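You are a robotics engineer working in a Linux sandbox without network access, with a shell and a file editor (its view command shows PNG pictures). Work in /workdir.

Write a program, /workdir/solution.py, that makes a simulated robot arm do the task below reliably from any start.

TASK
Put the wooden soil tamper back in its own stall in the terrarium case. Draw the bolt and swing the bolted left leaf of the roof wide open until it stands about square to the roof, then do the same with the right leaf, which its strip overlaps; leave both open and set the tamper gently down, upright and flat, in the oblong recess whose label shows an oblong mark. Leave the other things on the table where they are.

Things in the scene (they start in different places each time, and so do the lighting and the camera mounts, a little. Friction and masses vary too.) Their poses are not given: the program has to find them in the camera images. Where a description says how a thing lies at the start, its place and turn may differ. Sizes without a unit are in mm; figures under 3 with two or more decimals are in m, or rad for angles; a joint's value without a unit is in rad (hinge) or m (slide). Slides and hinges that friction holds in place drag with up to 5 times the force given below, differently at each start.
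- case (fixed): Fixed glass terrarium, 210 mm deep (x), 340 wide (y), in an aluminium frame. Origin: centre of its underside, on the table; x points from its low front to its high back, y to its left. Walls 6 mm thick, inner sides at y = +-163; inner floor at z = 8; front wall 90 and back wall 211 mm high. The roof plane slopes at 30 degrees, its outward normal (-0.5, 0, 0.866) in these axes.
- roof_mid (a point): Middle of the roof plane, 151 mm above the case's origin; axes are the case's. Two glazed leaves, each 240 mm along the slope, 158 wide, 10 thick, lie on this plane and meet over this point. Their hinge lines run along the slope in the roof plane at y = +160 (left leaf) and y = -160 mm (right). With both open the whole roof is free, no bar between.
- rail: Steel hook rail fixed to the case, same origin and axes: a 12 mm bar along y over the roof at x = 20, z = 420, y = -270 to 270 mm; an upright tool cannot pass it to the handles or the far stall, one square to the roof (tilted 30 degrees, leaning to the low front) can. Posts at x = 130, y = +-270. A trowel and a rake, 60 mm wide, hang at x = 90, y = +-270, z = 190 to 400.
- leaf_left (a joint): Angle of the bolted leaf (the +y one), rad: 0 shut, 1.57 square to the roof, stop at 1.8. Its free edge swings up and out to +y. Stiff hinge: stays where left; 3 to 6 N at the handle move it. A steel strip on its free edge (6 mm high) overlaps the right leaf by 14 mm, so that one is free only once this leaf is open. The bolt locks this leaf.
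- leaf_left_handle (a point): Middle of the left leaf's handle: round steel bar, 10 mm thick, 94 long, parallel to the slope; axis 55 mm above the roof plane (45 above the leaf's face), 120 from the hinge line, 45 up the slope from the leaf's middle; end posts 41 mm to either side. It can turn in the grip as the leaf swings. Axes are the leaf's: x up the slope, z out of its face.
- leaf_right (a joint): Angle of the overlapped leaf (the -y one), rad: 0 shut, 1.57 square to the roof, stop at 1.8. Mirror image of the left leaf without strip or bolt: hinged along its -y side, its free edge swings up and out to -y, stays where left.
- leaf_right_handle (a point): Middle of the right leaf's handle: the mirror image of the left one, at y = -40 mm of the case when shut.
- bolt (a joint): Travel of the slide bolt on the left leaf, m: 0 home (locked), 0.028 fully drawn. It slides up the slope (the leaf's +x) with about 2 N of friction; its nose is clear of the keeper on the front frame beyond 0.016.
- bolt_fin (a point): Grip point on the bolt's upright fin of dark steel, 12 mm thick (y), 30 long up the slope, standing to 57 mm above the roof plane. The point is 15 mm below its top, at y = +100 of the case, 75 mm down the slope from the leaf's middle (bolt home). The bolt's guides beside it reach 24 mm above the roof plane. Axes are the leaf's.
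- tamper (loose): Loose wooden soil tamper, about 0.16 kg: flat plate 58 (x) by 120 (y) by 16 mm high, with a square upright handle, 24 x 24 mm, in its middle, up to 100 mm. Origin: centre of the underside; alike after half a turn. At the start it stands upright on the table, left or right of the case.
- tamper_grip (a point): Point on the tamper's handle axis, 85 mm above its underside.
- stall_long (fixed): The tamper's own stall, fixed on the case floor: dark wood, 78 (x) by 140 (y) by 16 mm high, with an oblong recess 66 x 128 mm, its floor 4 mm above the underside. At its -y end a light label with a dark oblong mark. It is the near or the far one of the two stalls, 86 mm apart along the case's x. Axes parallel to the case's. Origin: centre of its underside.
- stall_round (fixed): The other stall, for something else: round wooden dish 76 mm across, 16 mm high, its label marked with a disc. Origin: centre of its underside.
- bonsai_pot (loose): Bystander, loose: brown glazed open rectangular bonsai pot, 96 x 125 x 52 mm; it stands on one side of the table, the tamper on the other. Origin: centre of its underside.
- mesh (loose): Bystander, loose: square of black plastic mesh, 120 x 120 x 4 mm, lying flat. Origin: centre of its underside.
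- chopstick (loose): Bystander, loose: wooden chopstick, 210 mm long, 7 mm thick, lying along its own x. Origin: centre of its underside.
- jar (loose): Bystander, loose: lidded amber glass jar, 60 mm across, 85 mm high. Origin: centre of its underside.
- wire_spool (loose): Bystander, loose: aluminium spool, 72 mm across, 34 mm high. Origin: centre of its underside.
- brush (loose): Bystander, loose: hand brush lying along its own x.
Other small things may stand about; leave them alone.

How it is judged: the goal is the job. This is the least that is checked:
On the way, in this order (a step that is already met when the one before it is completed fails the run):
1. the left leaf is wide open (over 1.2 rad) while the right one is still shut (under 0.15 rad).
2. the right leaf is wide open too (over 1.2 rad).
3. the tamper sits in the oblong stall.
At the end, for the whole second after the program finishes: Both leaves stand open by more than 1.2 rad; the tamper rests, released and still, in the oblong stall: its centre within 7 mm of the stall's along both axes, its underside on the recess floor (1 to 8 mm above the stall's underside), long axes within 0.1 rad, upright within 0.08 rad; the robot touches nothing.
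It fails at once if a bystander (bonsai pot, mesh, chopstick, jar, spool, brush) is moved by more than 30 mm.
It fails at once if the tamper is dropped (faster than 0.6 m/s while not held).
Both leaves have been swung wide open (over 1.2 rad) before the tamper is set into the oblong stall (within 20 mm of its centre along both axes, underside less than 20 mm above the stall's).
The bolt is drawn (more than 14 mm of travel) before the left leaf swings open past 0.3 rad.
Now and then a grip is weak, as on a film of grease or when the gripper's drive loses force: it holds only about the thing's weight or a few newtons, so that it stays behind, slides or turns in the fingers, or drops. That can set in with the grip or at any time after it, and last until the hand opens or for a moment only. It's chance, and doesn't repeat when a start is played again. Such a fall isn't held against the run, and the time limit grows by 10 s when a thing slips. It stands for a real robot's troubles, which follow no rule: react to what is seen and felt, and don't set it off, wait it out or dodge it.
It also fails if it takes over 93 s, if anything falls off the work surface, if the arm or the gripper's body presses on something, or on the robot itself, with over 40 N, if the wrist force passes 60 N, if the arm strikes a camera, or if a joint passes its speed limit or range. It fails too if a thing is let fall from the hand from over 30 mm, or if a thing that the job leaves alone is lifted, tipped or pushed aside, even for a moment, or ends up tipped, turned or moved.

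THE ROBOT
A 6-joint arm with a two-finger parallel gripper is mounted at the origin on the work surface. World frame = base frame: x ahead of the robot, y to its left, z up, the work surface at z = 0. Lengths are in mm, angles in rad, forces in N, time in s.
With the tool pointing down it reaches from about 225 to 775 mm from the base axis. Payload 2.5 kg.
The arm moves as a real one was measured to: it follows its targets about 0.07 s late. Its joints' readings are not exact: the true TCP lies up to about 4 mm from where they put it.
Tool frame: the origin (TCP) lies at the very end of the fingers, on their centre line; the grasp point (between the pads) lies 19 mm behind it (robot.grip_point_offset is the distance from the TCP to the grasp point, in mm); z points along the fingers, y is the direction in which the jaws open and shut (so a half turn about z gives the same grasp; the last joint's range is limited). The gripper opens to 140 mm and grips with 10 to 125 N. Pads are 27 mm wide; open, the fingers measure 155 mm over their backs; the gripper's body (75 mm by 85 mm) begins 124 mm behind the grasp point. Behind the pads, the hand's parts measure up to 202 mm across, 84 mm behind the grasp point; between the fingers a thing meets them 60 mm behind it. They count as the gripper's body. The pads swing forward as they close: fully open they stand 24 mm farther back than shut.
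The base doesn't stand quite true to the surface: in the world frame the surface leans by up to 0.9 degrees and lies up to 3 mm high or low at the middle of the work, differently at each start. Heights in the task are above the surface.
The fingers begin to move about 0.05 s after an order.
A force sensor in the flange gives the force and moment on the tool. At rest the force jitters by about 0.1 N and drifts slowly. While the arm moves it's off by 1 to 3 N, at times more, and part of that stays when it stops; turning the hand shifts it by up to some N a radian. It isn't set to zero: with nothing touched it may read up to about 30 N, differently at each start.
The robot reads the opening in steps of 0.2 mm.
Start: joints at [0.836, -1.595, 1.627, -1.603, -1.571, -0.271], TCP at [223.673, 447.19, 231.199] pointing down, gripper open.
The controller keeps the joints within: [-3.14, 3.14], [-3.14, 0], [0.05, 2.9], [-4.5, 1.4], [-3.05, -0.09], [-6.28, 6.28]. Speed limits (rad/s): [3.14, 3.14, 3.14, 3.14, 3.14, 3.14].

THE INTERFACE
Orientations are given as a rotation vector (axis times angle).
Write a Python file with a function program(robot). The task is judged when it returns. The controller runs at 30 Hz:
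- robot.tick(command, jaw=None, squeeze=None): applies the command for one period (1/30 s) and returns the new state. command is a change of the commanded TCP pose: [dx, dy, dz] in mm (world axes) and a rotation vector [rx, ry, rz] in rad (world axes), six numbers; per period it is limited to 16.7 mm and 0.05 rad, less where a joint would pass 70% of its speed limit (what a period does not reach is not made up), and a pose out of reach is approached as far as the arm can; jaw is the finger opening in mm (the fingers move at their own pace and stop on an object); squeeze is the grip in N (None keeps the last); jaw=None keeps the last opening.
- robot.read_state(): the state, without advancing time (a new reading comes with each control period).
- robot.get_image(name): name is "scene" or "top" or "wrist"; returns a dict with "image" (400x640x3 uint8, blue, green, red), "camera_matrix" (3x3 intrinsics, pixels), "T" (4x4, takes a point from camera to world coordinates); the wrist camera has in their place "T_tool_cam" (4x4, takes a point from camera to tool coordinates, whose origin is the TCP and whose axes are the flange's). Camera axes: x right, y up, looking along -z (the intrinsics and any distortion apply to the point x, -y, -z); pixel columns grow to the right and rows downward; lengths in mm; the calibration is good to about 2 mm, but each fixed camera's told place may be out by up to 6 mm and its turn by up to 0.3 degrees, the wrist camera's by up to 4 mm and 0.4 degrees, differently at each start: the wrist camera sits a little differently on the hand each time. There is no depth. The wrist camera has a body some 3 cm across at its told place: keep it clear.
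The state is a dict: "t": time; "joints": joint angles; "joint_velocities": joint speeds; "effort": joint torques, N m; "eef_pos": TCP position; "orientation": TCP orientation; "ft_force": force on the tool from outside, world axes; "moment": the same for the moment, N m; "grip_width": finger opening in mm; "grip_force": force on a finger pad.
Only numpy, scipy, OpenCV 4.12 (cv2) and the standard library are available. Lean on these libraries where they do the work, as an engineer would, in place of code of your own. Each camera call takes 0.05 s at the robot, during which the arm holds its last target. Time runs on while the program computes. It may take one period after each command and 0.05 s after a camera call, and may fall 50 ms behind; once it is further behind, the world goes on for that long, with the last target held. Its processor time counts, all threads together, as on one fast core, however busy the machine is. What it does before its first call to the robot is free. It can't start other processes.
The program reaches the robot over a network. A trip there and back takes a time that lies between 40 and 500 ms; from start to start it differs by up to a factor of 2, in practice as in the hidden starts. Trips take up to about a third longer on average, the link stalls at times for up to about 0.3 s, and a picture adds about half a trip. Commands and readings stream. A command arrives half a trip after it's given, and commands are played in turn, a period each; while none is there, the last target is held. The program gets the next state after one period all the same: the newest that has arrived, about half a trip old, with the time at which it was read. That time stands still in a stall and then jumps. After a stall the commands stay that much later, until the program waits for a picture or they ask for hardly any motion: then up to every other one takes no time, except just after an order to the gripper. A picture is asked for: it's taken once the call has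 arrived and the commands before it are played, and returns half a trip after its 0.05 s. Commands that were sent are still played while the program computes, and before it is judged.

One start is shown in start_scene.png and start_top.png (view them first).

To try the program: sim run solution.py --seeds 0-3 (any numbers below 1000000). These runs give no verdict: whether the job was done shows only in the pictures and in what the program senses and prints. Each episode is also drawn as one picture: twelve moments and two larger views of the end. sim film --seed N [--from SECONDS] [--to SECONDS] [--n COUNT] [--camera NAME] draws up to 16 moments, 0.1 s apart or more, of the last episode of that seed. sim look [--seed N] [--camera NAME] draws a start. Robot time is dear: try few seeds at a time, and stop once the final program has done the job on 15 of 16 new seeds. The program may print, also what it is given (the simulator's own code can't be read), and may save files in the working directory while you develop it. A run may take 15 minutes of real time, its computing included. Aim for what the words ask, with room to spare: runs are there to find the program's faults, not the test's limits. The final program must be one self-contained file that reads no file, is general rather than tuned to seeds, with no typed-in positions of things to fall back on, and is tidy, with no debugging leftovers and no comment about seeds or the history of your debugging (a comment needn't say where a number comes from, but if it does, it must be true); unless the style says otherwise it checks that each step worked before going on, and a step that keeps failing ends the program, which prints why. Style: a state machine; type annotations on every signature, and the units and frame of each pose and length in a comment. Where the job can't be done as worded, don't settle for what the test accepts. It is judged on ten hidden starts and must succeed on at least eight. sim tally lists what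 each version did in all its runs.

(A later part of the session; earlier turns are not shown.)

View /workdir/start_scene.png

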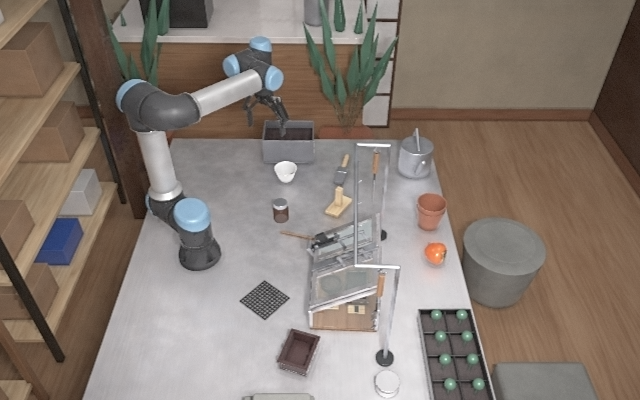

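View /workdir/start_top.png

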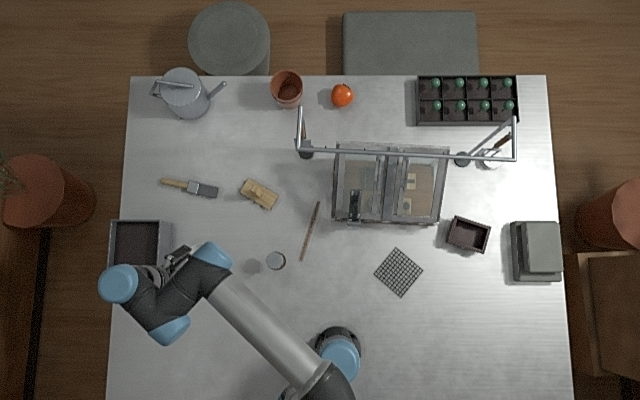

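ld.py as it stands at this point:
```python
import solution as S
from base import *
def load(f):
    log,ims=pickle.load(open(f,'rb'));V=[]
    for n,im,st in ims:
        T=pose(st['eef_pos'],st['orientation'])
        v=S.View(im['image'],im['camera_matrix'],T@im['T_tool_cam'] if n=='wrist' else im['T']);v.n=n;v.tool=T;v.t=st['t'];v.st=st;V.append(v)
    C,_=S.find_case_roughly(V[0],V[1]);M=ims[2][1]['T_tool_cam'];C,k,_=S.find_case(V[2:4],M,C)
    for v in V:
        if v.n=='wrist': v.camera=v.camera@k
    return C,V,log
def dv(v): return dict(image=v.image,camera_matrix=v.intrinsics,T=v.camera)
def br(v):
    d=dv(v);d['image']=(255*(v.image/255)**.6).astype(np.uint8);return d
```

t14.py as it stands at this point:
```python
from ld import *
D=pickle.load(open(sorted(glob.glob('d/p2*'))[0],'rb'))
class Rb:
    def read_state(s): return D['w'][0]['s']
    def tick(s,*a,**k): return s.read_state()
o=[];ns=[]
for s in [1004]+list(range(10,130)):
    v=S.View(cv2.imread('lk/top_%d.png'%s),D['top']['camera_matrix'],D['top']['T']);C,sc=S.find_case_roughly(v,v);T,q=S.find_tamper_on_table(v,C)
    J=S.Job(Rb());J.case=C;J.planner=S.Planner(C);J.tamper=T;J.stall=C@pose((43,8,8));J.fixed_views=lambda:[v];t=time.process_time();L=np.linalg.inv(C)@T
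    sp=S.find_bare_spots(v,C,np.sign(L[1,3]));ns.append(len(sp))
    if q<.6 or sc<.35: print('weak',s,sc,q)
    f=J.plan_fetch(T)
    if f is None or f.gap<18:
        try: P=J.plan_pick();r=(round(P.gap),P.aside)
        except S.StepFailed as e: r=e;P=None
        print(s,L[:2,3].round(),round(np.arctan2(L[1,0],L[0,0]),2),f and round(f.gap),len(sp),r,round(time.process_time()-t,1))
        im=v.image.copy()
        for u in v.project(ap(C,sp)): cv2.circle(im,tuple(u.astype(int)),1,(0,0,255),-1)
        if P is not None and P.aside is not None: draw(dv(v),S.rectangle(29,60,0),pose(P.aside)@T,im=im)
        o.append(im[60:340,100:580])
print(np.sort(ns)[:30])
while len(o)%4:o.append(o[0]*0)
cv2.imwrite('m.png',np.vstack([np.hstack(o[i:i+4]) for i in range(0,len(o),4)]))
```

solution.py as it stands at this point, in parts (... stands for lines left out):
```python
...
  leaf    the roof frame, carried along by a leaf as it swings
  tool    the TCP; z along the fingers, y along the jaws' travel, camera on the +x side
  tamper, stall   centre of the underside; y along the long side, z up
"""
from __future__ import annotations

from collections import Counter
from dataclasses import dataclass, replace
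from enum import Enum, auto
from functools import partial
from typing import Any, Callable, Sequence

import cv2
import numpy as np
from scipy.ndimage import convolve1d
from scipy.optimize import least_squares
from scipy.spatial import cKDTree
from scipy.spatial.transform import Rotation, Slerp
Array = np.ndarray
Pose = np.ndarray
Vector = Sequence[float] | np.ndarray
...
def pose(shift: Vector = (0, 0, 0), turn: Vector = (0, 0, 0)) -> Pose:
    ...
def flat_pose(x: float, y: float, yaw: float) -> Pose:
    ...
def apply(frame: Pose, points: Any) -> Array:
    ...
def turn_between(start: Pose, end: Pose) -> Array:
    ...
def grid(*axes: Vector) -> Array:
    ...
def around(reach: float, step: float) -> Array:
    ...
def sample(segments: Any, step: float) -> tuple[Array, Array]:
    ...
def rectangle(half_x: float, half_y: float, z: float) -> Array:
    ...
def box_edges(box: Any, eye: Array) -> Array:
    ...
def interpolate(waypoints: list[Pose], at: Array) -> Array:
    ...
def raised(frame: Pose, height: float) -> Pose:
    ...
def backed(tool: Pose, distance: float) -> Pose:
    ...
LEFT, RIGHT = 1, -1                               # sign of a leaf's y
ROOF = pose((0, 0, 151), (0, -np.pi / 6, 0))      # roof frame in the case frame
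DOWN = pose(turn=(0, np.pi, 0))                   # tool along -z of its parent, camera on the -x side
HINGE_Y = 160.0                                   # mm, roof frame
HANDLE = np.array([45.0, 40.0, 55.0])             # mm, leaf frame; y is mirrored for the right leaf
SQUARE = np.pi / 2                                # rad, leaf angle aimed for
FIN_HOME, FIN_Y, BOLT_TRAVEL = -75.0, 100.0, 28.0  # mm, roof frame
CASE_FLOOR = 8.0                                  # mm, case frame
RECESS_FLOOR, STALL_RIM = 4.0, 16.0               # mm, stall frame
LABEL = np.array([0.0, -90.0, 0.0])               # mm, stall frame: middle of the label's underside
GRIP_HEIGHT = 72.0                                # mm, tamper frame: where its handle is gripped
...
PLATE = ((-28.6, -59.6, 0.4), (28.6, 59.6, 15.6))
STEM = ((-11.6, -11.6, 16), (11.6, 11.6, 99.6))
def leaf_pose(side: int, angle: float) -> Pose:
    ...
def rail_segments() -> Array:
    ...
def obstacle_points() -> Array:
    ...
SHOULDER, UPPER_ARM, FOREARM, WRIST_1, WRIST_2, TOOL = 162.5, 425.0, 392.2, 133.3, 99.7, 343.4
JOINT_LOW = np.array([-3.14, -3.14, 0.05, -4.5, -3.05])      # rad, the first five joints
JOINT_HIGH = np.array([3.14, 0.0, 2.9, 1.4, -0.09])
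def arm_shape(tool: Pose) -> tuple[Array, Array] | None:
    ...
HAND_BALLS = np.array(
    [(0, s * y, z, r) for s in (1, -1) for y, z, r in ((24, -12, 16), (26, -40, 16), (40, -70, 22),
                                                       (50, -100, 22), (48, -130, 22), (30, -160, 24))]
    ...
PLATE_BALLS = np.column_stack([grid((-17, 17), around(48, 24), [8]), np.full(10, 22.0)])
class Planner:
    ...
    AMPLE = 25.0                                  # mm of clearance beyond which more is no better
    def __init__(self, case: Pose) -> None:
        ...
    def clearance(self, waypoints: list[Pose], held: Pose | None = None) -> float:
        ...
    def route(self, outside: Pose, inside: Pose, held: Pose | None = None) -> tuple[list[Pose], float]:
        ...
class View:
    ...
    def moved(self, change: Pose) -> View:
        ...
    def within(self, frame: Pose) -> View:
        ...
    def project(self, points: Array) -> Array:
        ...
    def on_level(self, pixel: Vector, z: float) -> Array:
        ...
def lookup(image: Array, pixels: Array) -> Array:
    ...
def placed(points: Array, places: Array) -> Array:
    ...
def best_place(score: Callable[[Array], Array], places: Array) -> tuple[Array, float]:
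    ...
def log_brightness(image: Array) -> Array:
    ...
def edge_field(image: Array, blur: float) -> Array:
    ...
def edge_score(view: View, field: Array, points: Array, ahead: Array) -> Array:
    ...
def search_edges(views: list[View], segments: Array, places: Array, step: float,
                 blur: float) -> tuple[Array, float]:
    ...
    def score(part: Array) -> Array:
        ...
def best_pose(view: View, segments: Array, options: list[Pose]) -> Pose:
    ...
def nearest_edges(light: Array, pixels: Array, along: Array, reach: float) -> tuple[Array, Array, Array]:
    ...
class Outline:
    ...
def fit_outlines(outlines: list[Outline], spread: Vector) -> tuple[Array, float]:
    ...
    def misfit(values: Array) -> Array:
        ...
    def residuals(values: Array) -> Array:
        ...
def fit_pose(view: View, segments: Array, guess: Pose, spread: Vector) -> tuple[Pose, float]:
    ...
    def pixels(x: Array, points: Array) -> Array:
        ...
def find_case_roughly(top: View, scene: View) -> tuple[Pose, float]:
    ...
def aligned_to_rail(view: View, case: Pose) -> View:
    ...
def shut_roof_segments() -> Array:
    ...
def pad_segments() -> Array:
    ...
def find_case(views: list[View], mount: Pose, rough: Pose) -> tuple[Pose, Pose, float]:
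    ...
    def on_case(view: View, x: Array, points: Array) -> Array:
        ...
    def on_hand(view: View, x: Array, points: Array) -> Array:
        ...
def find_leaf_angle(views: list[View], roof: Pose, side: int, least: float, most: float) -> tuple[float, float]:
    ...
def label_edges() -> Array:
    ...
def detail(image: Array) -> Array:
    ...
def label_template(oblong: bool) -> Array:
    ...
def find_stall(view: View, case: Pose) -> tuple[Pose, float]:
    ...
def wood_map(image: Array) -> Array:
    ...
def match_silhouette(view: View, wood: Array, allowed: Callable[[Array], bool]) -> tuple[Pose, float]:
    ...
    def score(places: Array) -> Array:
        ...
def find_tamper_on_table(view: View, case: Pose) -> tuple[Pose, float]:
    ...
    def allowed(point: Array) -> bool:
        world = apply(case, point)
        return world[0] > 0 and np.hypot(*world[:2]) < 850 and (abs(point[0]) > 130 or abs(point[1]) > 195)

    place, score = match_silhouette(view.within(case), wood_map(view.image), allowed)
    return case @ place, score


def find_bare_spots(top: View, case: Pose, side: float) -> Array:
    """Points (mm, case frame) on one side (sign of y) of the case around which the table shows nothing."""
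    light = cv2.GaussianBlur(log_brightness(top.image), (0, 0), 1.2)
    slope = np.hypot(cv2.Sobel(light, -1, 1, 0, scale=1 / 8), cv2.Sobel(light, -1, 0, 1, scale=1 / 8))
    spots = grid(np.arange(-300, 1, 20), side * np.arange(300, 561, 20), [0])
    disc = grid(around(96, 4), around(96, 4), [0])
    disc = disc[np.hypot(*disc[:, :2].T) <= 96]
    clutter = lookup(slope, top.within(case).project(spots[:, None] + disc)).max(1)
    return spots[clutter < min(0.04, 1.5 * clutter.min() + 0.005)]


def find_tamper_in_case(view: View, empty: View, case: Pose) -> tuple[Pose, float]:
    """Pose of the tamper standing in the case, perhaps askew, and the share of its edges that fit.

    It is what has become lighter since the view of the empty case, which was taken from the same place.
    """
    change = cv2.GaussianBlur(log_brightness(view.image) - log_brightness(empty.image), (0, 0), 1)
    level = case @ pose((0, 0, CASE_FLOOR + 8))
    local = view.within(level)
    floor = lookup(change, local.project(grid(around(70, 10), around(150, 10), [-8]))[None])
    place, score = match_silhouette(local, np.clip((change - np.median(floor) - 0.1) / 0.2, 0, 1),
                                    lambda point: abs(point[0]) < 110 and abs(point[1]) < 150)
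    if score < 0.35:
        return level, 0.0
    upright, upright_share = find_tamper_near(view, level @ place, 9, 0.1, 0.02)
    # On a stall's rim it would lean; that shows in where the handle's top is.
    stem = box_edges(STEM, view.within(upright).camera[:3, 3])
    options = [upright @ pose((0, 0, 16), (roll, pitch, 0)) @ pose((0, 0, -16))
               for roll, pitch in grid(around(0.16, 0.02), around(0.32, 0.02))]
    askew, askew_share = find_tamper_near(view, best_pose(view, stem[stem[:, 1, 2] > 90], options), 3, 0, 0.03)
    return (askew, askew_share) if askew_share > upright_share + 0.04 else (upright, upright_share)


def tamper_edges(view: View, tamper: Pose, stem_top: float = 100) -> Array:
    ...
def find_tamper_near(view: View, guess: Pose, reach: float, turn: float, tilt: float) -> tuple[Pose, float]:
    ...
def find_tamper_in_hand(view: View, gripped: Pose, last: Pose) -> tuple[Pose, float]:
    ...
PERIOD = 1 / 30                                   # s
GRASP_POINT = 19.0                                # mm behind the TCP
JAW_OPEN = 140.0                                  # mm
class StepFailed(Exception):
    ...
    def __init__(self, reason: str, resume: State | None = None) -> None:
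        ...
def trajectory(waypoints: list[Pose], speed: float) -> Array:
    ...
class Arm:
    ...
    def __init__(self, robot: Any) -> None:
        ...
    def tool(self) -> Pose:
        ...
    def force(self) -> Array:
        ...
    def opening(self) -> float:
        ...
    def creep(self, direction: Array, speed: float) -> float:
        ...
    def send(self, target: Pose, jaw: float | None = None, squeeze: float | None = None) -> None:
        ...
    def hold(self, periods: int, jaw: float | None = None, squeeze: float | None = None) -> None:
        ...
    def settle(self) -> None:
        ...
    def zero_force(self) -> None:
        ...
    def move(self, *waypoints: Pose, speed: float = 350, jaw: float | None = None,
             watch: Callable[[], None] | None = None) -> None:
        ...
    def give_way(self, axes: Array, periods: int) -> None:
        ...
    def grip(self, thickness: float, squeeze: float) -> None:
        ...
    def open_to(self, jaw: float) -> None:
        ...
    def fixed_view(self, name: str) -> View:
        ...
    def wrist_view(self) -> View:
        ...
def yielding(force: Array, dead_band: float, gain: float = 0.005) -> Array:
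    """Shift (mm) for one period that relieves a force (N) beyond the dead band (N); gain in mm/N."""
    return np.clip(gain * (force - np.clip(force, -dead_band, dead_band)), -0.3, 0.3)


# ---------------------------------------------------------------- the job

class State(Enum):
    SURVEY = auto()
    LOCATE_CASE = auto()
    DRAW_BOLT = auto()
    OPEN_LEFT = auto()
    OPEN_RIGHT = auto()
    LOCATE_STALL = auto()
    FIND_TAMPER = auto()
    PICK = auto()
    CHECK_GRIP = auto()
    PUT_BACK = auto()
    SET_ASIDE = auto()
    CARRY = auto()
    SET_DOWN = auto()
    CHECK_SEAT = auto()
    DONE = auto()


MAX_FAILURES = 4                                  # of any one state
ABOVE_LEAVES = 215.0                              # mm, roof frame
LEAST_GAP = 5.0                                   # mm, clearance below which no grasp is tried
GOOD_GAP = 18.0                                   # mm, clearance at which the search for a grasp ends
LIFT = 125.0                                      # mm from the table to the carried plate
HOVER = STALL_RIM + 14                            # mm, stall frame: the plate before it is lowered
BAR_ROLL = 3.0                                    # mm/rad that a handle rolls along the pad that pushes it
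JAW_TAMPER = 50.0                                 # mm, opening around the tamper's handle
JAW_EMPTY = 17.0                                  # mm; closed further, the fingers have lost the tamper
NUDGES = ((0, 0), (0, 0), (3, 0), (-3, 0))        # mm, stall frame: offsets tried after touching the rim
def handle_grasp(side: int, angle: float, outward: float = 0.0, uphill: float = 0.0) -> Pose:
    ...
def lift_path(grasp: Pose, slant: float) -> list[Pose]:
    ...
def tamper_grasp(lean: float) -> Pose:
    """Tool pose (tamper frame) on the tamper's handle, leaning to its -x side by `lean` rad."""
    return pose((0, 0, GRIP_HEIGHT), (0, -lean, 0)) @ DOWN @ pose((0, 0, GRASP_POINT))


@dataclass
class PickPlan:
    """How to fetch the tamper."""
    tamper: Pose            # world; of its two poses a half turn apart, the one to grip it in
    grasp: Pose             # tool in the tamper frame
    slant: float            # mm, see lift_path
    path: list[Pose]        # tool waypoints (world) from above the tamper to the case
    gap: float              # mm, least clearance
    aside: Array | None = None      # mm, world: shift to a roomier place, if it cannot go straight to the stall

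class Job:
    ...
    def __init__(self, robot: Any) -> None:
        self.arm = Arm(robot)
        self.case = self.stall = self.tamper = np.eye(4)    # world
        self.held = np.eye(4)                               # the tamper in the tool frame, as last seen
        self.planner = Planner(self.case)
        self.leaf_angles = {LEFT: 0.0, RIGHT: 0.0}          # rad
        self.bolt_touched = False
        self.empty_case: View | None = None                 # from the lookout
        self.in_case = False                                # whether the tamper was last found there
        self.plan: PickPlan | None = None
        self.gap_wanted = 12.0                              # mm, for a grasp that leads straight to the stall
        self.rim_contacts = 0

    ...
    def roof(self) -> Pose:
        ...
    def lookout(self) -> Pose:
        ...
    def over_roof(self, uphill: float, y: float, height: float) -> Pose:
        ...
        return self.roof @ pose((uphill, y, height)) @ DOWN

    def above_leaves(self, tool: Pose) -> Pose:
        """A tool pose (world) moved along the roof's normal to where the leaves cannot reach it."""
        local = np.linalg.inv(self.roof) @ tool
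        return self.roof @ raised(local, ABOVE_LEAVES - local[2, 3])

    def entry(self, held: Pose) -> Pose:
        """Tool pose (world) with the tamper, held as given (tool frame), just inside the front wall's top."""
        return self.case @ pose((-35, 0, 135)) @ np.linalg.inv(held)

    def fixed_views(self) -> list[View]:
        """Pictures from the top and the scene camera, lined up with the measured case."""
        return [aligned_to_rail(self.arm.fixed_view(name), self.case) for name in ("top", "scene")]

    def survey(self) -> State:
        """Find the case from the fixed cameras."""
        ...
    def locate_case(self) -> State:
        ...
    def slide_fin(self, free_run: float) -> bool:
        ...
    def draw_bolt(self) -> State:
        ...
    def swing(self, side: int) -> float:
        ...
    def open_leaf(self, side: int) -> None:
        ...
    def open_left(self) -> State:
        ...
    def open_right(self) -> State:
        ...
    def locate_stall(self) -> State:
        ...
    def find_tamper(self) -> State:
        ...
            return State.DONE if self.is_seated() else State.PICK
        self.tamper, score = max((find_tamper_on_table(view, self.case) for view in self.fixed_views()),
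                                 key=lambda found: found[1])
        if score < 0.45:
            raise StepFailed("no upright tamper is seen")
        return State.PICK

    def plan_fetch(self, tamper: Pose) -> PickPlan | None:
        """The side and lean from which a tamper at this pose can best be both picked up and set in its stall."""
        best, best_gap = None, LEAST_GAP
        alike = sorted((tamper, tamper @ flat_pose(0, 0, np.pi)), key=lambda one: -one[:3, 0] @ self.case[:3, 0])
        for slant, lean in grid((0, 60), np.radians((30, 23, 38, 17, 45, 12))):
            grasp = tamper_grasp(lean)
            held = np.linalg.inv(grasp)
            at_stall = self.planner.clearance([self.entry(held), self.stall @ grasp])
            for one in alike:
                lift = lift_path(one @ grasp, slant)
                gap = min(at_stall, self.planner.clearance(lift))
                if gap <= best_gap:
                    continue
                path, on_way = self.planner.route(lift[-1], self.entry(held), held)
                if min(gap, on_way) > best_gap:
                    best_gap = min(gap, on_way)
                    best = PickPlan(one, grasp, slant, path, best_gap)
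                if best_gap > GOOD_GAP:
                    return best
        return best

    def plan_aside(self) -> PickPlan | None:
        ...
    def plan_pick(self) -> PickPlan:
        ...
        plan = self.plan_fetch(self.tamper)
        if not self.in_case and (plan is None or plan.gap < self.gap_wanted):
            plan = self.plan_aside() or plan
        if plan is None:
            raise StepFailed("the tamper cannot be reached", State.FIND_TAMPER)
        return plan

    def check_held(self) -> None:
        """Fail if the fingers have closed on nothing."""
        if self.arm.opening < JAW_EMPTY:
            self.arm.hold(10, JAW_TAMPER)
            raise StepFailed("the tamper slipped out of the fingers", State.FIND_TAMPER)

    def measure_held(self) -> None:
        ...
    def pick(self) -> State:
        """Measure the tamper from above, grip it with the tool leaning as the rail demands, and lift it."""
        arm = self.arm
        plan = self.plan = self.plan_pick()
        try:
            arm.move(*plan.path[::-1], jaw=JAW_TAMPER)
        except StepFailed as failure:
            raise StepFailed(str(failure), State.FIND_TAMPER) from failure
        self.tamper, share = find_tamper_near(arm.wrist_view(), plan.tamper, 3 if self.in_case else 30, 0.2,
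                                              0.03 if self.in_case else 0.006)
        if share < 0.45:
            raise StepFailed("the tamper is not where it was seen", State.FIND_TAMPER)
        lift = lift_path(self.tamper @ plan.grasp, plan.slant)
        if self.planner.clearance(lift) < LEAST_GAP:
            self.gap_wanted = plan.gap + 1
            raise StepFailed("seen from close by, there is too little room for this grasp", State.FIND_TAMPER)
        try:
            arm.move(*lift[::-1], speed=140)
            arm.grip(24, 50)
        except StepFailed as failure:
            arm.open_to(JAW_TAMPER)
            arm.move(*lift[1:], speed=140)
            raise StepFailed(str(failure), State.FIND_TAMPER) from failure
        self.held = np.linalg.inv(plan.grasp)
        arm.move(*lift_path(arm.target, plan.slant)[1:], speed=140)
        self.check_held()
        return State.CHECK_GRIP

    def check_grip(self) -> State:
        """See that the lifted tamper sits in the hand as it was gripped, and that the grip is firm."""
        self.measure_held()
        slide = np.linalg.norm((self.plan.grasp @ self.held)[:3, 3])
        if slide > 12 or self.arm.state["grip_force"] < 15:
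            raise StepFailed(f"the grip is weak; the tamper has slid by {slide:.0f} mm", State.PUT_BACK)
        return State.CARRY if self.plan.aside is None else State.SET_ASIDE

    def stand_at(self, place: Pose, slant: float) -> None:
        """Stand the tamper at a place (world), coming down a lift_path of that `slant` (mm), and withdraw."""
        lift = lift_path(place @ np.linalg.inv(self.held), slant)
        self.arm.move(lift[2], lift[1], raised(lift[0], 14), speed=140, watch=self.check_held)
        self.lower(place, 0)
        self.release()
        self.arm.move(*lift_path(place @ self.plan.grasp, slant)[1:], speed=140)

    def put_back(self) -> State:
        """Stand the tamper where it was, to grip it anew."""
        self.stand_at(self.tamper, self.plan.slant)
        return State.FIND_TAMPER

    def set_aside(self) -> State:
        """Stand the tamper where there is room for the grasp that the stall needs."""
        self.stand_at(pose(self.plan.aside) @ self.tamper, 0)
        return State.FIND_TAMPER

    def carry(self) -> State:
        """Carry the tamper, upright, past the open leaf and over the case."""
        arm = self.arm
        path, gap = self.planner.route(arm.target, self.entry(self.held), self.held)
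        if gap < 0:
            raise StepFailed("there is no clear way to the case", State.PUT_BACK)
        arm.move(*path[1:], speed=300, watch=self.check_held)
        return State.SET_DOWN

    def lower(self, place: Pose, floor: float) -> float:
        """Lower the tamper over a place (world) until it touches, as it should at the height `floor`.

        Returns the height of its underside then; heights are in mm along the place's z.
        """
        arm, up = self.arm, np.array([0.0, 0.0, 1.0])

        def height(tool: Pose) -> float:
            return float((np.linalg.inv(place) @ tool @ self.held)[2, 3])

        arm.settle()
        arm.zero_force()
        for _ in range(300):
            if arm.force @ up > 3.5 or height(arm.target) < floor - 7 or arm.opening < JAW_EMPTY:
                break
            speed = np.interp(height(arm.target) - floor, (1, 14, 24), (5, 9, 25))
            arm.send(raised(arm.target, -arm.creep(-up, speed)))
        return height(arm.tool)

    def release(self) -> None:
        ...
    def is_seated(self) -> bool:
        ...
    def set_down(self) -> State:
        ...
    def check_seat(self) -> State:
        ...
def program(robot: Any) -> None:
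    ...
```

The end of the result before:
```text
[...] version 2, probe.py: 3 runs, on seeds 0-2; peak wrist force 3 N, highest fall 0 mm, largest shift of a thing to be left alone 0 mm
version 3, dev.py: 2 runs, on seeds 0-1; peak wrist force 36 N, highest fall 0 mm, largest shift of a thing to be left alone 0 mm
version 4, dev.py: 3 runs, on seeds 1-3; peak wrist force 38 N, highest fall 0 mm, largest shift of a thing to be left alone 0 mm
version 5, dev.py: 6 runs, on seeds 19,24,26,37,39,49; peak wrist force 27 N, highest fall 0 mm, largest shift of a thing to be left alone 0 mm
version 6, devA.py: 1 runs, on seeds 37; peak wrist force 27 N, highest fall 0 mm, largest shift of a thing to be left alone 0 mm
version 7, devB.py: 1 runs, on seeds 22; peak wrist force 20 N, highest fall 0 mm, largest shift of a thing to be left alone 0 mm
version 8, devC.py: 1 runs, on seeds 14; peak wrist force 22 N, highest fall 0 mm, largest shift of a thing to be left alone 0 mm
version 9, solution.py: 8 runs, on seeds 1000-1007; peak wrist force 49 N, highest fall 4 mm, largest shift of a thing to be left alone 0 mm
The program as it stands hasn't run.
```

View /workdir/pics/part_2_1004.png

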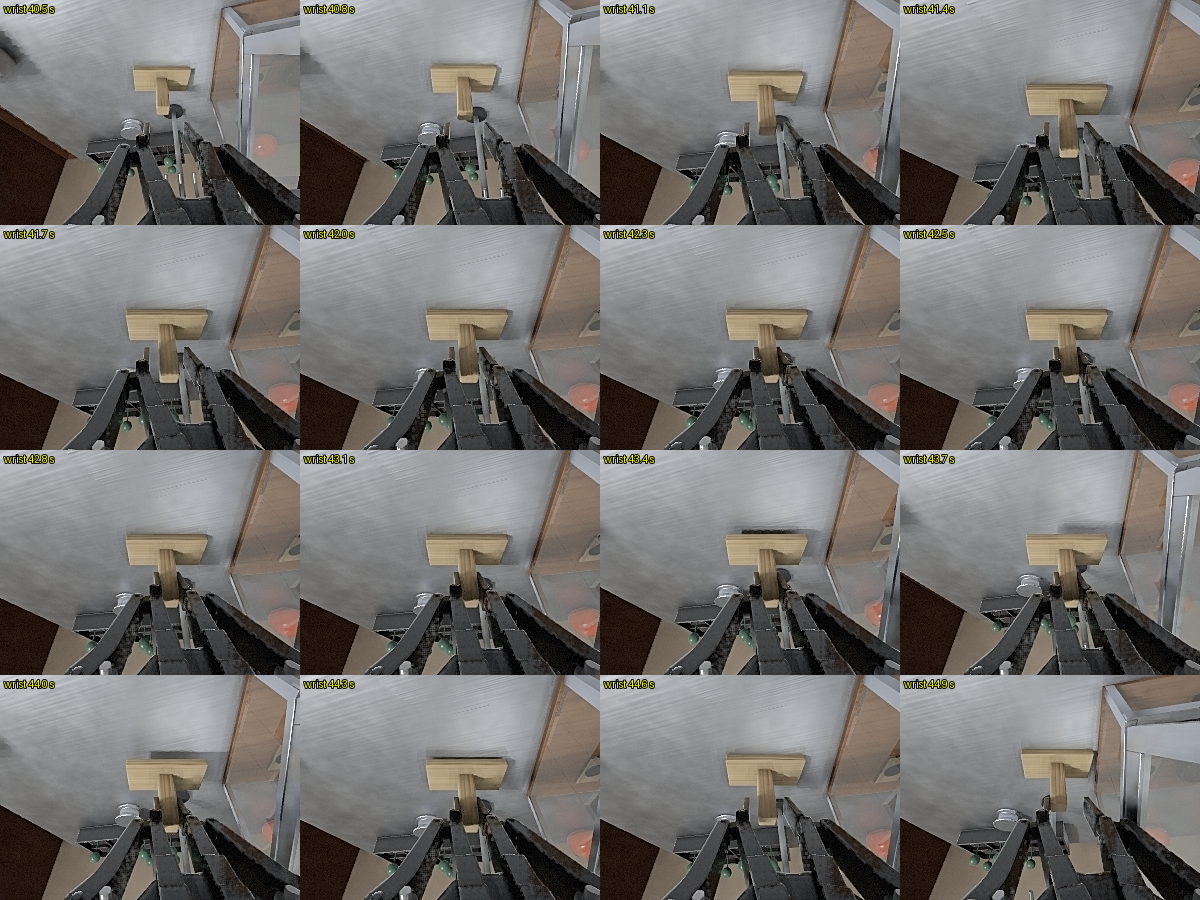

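```bash
cd /workdir; cat > e10.py <<'E'
exec(open('ed.py').read())
between("def find_bare_spots(","def find_tamper_in_case(","")
rep("import dataclass, replace","import dataclass")
rep('''    aside: Array | None = None      # mm, world: shift to a roomier place, if it cannot go straight to the stall
''','''    parking: Pose | None    # world: where to stand it and grip it anew, if this grasp does not suit the stall
''')
rep("    SET_ASIDE = auto()\n    CARRY = auto()\n","    CARRY = auto()\n    PARK = auto()\n")
between("    def plan_fetch(","    def check_held",'''    def best_plan(self, leans: Vector, turn: float, parking: Pose | None) -> PickPlan | None:
        """The roomiest way to take the tamper to the parking place or, with None, to its stall.

        The tool leans by one of `leans`, to a side that is `turn` off the tamper's x axis (all rad).
        """
        best, best_gap = None, LEAST_GAP
        alike = sorted((self.tamper, self.tamper @ flat_pose(0, 0, np.pi)),
                       key=lambda tamper: -(tamper @ flat_pose(0, 0, turn))[:3, 0] @ self.case[:3, 0])
        for slant, lean in grid((0, 60), leans):
            grasp = flat_pose(0, 0, turn) @ tamper_grasp(lean)
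            held = np.linalg.inv(grasp)
            entry = self.entry(held, parking)
            at_goal = self.planner.clearance([entry, (self.stall if parking is None else parking) @ grasp])
            for tamper in alike:
                lift = lift_path(tamper @ grasp, slant)
                gap = min(at_goal, self.planner.clearance(lift))
                if gap <= best_gap:
                    continue
                path, on_way = self.planner.route(lift[-1], entry, held)
                if min(gap, on_way) > best_gap:
                    best_gap = min(gap, on_way)
                    best = PickPlan(tamper, grasp, slant, path, best_gap, parking)
                if best_gap > GOOD_GAP:
                    return best
        return best

    def plan_pick(self) -> PickPlan:
        """Take the tamper straight to its stall if there is room for that grasp.

        If not, grip it across its other two faces and park it, turned half way, on the rims of the stalls.
        """
        direct = self.best_plan(np.radians((30, 23, 38, 17, 45, 12)), 0, None)
        if direct and (self.in_case or direct.gap >= self.gap_wanted):
            return direct
        y = apply(np.linalg.inv(self.case), self.stall[:3, 3])[1]
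        plans = [self.best_plan(np.radians((25, 33, 17)), turn,
                                self.case @ pose((0, y, CASE_FLOOR + STALL_RIM), (0, 0, -turn / 2)))
                 for turn in (np.pi / 2, -np.pi / 2)]
        plan = max(filter(None, plans), key=lambda one: one.gap, default=direct)
        if plan is None:
            raise StepFailed("the tamper cannot be reached", State.FIND_TAMPER)
        return plan

''')
between("    def entry(","    def fixed_views",'''    def entry(self, held: Pose, parking: Pose | None = None) -> Pose:
        """Tool pose (world) with the tamper, held as given (tool frame), over the front of the case's floor.

        The tamper is turned as the stall is, or as the `parking` place (world) is.
        """
        over = self.case @ pose((-35, 0, 135))
        if parking is not None:
            over[:3, :3] = parking[:3, :3]
        return over @ np.linalg.inv(held)

''')
rep("self.gap_wanted = plan.gap + 1\n","self.gap_wanted = np.inf\n")
rep('''        arm.move(*lift_path(arm.target, plan.slant)[1:], speed=140)
''','''        try:
            arm.move(*lift_path(arm.target, plan.slant)[1:], speed=140)
        except StepFailed as failure:
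            self.gap_wanted = np.inf
            raise StepFailed(str(failure), State.PUT_BACK) from failure
''')
between("        return State.CARRY if self.plan.aside","    def lower(",'''        return State.CARRY

    def put_back(self) -> State:
        """Stand the tamper where it was, to grip it anew."""
        arm, slant = self.arm, self.plan.slant
        lift = lift_path(self.tamper @ np.linalg.inv(self.held), slant)
        down = [raised(lift[0], 14)]
        if arm.target[2, 3] > lift[1][2, 3]:
            down.insert(0, lift[1])
        arm.move(*down, speed=120, watch=self.check_held)
        self.lower(self.tamper, 0)
        self.release()
        arm.move(*lift_path(self.tamper @ self.plan.grasp, slant)[1:], speed=140)
        return State.FIND_TAMPER

    def carry(self) -> State:
        """Carry the tamper, upright, past the open leaf and over the case."""
        path, gap = self.planner.route(self.arm.target, self.entry(self.held, self.plan.parking), self.held)
        if gap < 0:
            raise StepFailed("there is no clear way to the case")
        self.arm.move(*path[1:], speed=300, watch=self.check_held)
        return State.SET_DOWN if self.plan.parking is None else State.PARK

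    def park(self) -> State:
        """Stand the tamper on the stalls' rims, from where it can be gripped as its stall needs."""
        arm, parking = self.arm, self.plan.parking
        self.measure_held()
        arm.move(raised(parking, 14) @ np.linalg.inv(self.held), speed=120, watch=self.check_held)
        self.lower(parking, 0)
        self.release()
        arm.move(raised(arm.target, 80), speed=140)
        return State.FIND_TAMPER

''')
save()
E
python3 e10.py; cat > t14.py <<'E'
from ld import *
D=pickle.load(open(sorted(glob.glob('d/p2*'))[0],'rb'))
class Rb:
    def read_state(s): return D['w'][0]['s']
    def tick(s,*a,**k): return s.read_state()
def trial(name,C,T,x,force=False):
    J=S.Job(Rb());J.case=C;J.planner=S.Planner(C);J.tamper=T;J.stall=C@pose((x,8,8));L=np.linalg.inv(C)@T;t=time.process_time()
    f=J.best_plan(np.radians((30,23,38,17,45,12)),0,None)
    if f is None or f.gap<18:
        J.gap_wanted=99
        try: P=J.plan_pick();r=[round(P.gap),P.parking is not None,round(np.degrees(np.arccos(-P.grasp[2,2])))]
        except S.StepFailed as e: r=e;P=None
        t=time.process_time()-t
        if P and P.parking is not None:
            g=J.planner.route(S.raised(P.parking@P.grasp,80),J.lookout);J.tamper=P.parking;J.in_case=True;Q=J.plan_pick();r+=['then',round(g[1]),len(g[0]),round(Q.gap),round(np.degrees(np.arccos(-Q.grasp[2,2]))),len(Q.path)]
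        print(name,C[:2,3].round(),L[:2,3].round(),round(np.arctan2(L[1,0],L[0,0]),2),f and round(f.gap),r,round(t,1))
for s in [1004,19,49,56,66,70,83,105]:
    v=S.View(cv2.imread('lk/top_%d.png'%s),D['top']['camera_matrix'],D['top']['T']);C,sc=S.find_case_roughly(v,v);T,q=S.find_tamper_on_table(v,C);trial(s,C,T,43)
rng=np.random.default_rng(0)
for i in range(300):
    C=S.flat_pose(rng.uniform(485,680),rng.uniform(-110,140),rng.uniform(-.2,.2))
    while 1:
        T=S.flat_pose(rng.uniform(370,610),rng.choice([-1,1])*rng.uniform(245,490),rng.uniform(0,3.14));L=np.linalg.inv(C)@T
        if abs(L[1,3])>262 and L[0,3]<20: break
    trial('r',C,T,43*(-1)**i)
E
python3 t14.py
cat > injD.py <<'E'

_pp=Job.plan_pick
def plan_pick(self):
    p=_pp(self);L=np.linalg.inv(self.case)@p.tamper;print('PLAN',L[:3,3],np.arctan2(L[1,0],L[0,0]),'lean',np.degrees(np.arccos(-p.grasp[2,2])),p.slant,p.gap,p.parking is not None);return p
Job.plan_pick=plan_pick
E
cat > injE.py <<'E'

_in=Job.__init__
def init(self,r): _in(self,r);self.gap_wanted=0
Job.__init__=init
E
cat solution.py injD.py injE.py wrap.py > dev.py; sim run dev.py --seeds 1004 | cut -c1-170
```

```text
1004 [544.  -4.] [  12. -295.] -0.14 12 [25, True, 25, 'then', 25, 2, 25, 23, 2] 1.3
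19 [512. -56.] [ -3. 339.] 1.31 17 [18, True, 17, 'then', 25, 2, 25, 30, 2] 2.4
49 [672.  48.] [-99. 291.] 0.26 11 [25, True, 25, 'then', 25, 2, 25, 23, 2] 2.2
56 [620. -40.] [-140. -261.] -0.34 13 [22, True, 25, 'then', 25, 2, 25, 23, 2] 1.6
66 [604.  44.] [  3. 339.] -0.18 16 [16, False, 17] 1.8
70 [656.  92.] [-38. 319.] 1.13 None [25, True, 25, 'then', 25, 2, 25, 23, 2] 0.6
83 [544. -40.] [-10. 393.] 0.6 14 [25, True, 25, 'then', 25, 2, 25, 23, 2] 1.1
105 [552.  68.] [ -8. 290.] 0.18 None [16, True, 33, 'then', 25, 2, 25, 23, 2] 2.4
r [571. 123.] [-75. 263.] 0.27 None [25, True, 25, 'then', 25, 2, 25, 23, 2] 2.2
r [ 564. -110.] [ -20. -307.] 2.48 13 [25, True, 25, 'then', 25, 2, 25, 23, 2] 0.9
r [517. 111.] [ 18. 271.] -0.08 None the tamper cannot be reached 0.9
r [677.  99.] [-60. 309.] 1.01 13 [25, True, 25, 'then', 25, 2, 25, 23, 2] 1.7
r [616.  23.] [-89. 300.] 0.35 12 [25, True, 25, 'then', 25, 2, 25, 23, 2] 2.3
r [595. 136.] [-32. 322.] 2.99 16 [16, False, 17] 1.5
r [537. 106.] [-32. 292.] 2.9 12 [12, False, 23] 1.4
r [577. 114.] [-31. 304.] 1.01 None [25, True, 25, 'then', 25, 2, 25, 23, 2] 0.8
r [487. -37.] [-17. 371.] 1.24 17 [25, True, 25, 'then', 25, 2, 25, 23, 2] 1.8
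r [560. -67.] [-125. -281.] 2.19 13 [25, True, 25, 'then', 25, 2, 25, 23, 2] 4.0
r [582. -63.] [ -49. -313.] 2.06 None [25, True, 25, 'then', 25, 2, 25, 23, 2] 0.8
r [502.   2.] [  19. -291.] 1.58 15 [15, False, 30] 2.2
r [596.  20.] [ -1. 319.] 0.76 None [25, True, 25, 'then', 25, 2, 25, 23, 2] 0.7
r [601.  25.] [  16. -299.] 1.91 9 [20, True, 25, 'then', 25, 2, 25, 23, 2] 0.9
r [534. 138.] [ -42. -518.] 2.44 15 [25, True, 25, 'then', 25, 2, 15, 17, 2] 1.0
r [525.   5.] [-11. 286.] 2.88 8 [8, False, 17] 2.2
r [558.  52.] [ -8. 338.] 1.18 None [25, True, 25, 'then', 25, 2, 25, 23, 2] 1.2
r [507.  -5.] [-29. 310.] 1.07 None [25, True, 25, 'then', 25, 2, 25, 23, 2] 0.6
r [559. -26.] [-30. 320.] 1.07 14 [25, True, 25, 'then', 25, 2, 25, 23, 2] 2.4
r [631. 128.] [   4. -434.] 1.23 18 [25, True, 25, 'then', 25, 2, 18, 17, 2] 1.8
r [486.  11.] [  -5. -312.] 2.25 11 [25, True, 25, 'then', 25, 2, 25, 23, 2] 0.9
r [494.  -6.] [ -36. -278.] 2.87 11 [24, True, 25, 'then', 25, 2, 25, 23, 2] 1.3
r [573. -34.] [-50. 279.] 0.15 None [25, True, 25, 'then', 25, 2, 25, 23, 2] 2.9
r [521. 115.] [-44. 334.] 3.01 12 [12, False, 17] 2.1
r [614.  97.] [-63. 275.] 2.69 18 [18, False, 45] 4.4
r [533.  59.] [-135. -286.] 2.0 None [25, True, 25, 'then', 25, 2, 25, 23, 2] 0.9
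r [491. 122.] [-23. 314.] 0.63 14 [23, True, 25, 'then', 25, 2, 18, 17, 2] 1.4
seed 1004: ran (80.19 s, 1.28 s of it while the program computed)
  peaks (forces smoothed over 0.04 s; joint_speed as a share of its limit): {'wrist_N': 20.37, 'joint_speed': 0.53}
  printed:
      0.0 s  SURVEY
      0.0 s  LOCATE_CASE
      4.4 s  DRAW_BOLT
     11.4 s  OPEN_LEFT
     22.7 s  OPEN_RIGHT
     34.2 s  LOCATE_STALL
     35.8 s  FIND_TAMPER
     36.0 s  PICK
    PLAN [   7.637 -292.076   -0.   ] -0.14179938779914975 lean 38.000000000000014 60.0 5.767963059239435 False
             seen from close by, there is too little room for this grasp
     39.6 s  FIND_TAMPER
     42.2 s  PICK
    PLAN [   7.591 -292.074    0.   ] 2.999793265790643 lean 25.000000000000004 0.0 25.0 True
     51.5 s  CHECK_GRIP
     51.9 s  CARRY
     55.7 s  PARK
     62.0 s  FIND_TAMPER
     63.5 s  PICK
    PLAN [ 1.283  9.156 22.641] 0.7835822430713804 lean 22.999999999999993 0.0 25.0 False
     69.3 s  CHECK_GRIP
     69.9 s  CARRY
     71.0 s  SET_DOWN
     78.2 s  CHECK_SEAT
     78.7 s  Done: leaves at 1.57 and 1.56 rad, tamper at (1.4, -0.9, 3.1) mm in its stall.
    LOG d/run_223142788.pk
seed 1004 drawn, picture: /workdir/pics/film_27_1004.png
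1 run
```

```bash
cd /workdir; python3 - <<'E'
from ld import *
C,V,log=load('d/run_223142788.pk');v=[v for v in V if v.n=='wrist' and 38<v.t<40.5][0]
T,q=S.find_tamper_near(v,C@S.flat_pose(7.6,-292,-.142),30,.2,.006);L=np.linalg.inv(C)@T;print(L[:3,3],np.arctan2(L[1,0],L[0,0]),q);P=S.Planner(C)
for sl in(0,60): print([round(P.clearance(S.lift_path(T@S.tamper_grasp(np.radians(a)),sl)),1) for a in(12,17,23,30,38,45)])
E
cat > e11.py <<'E'
exec(open('ed.py').read())
rep("LEAST_GAP = 5.0 ","LEAST_GAP = 8.0 ")
rep("# mm, clearance at which the search for a grasp ends","# mm, clearance that is good enough for a grasp")
rep("        self.gap_wanted = 12.0                              # mm, for a grasp that leads straight to the stall\n","        self.cramped = False                                # whether the stall's grasp proved too tight on the table\n")
s=s.replace("self.gap_wanted = np.inf","self.cramped = True")
rep('''        direct = self.best_plan(np.radians((30, 23, 38, 17, 45, 12)), 0, None)
        if direct and (self.in_case or direct.gap >= self.gap_wanted):
            return direct
''','''        direct = None
        if self.in_case or not self.cramped:
            direct = self.best_plan(np.radians((30, 23, 38, 17, 45, 12)), 0, None)
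        if direct and (self.in_case or direct.gap > GOOD_GAP):
            return direct
''')
rep("max(filter(None, plans), key=lambda one: one.gap, default=direct)","max(filter(None, [direct, *plans]), key=lambda one: one.gap, default=None)")
rep("            arm.move(*lift[1:], speed=140)\n","            arm.move(*lift[1 if arm.target[2, 3] < lift[1][2, 3] else 2:], speed=140)\n")
save()
E
python3 e11.py; awk 'length>120{print FILENAME": "FNR}' solution.py
```

View /workdir/pics/film_27_1004.png

```text
[   5.577 -287.575   -2.216] -0.2052703996596615 0.752
[-7.0, -8.8, -11.0, -12.5, -15.6, -14.1]
[-15.5, -17.7, -15.6, -9.9, 4.9, 14.2]
```

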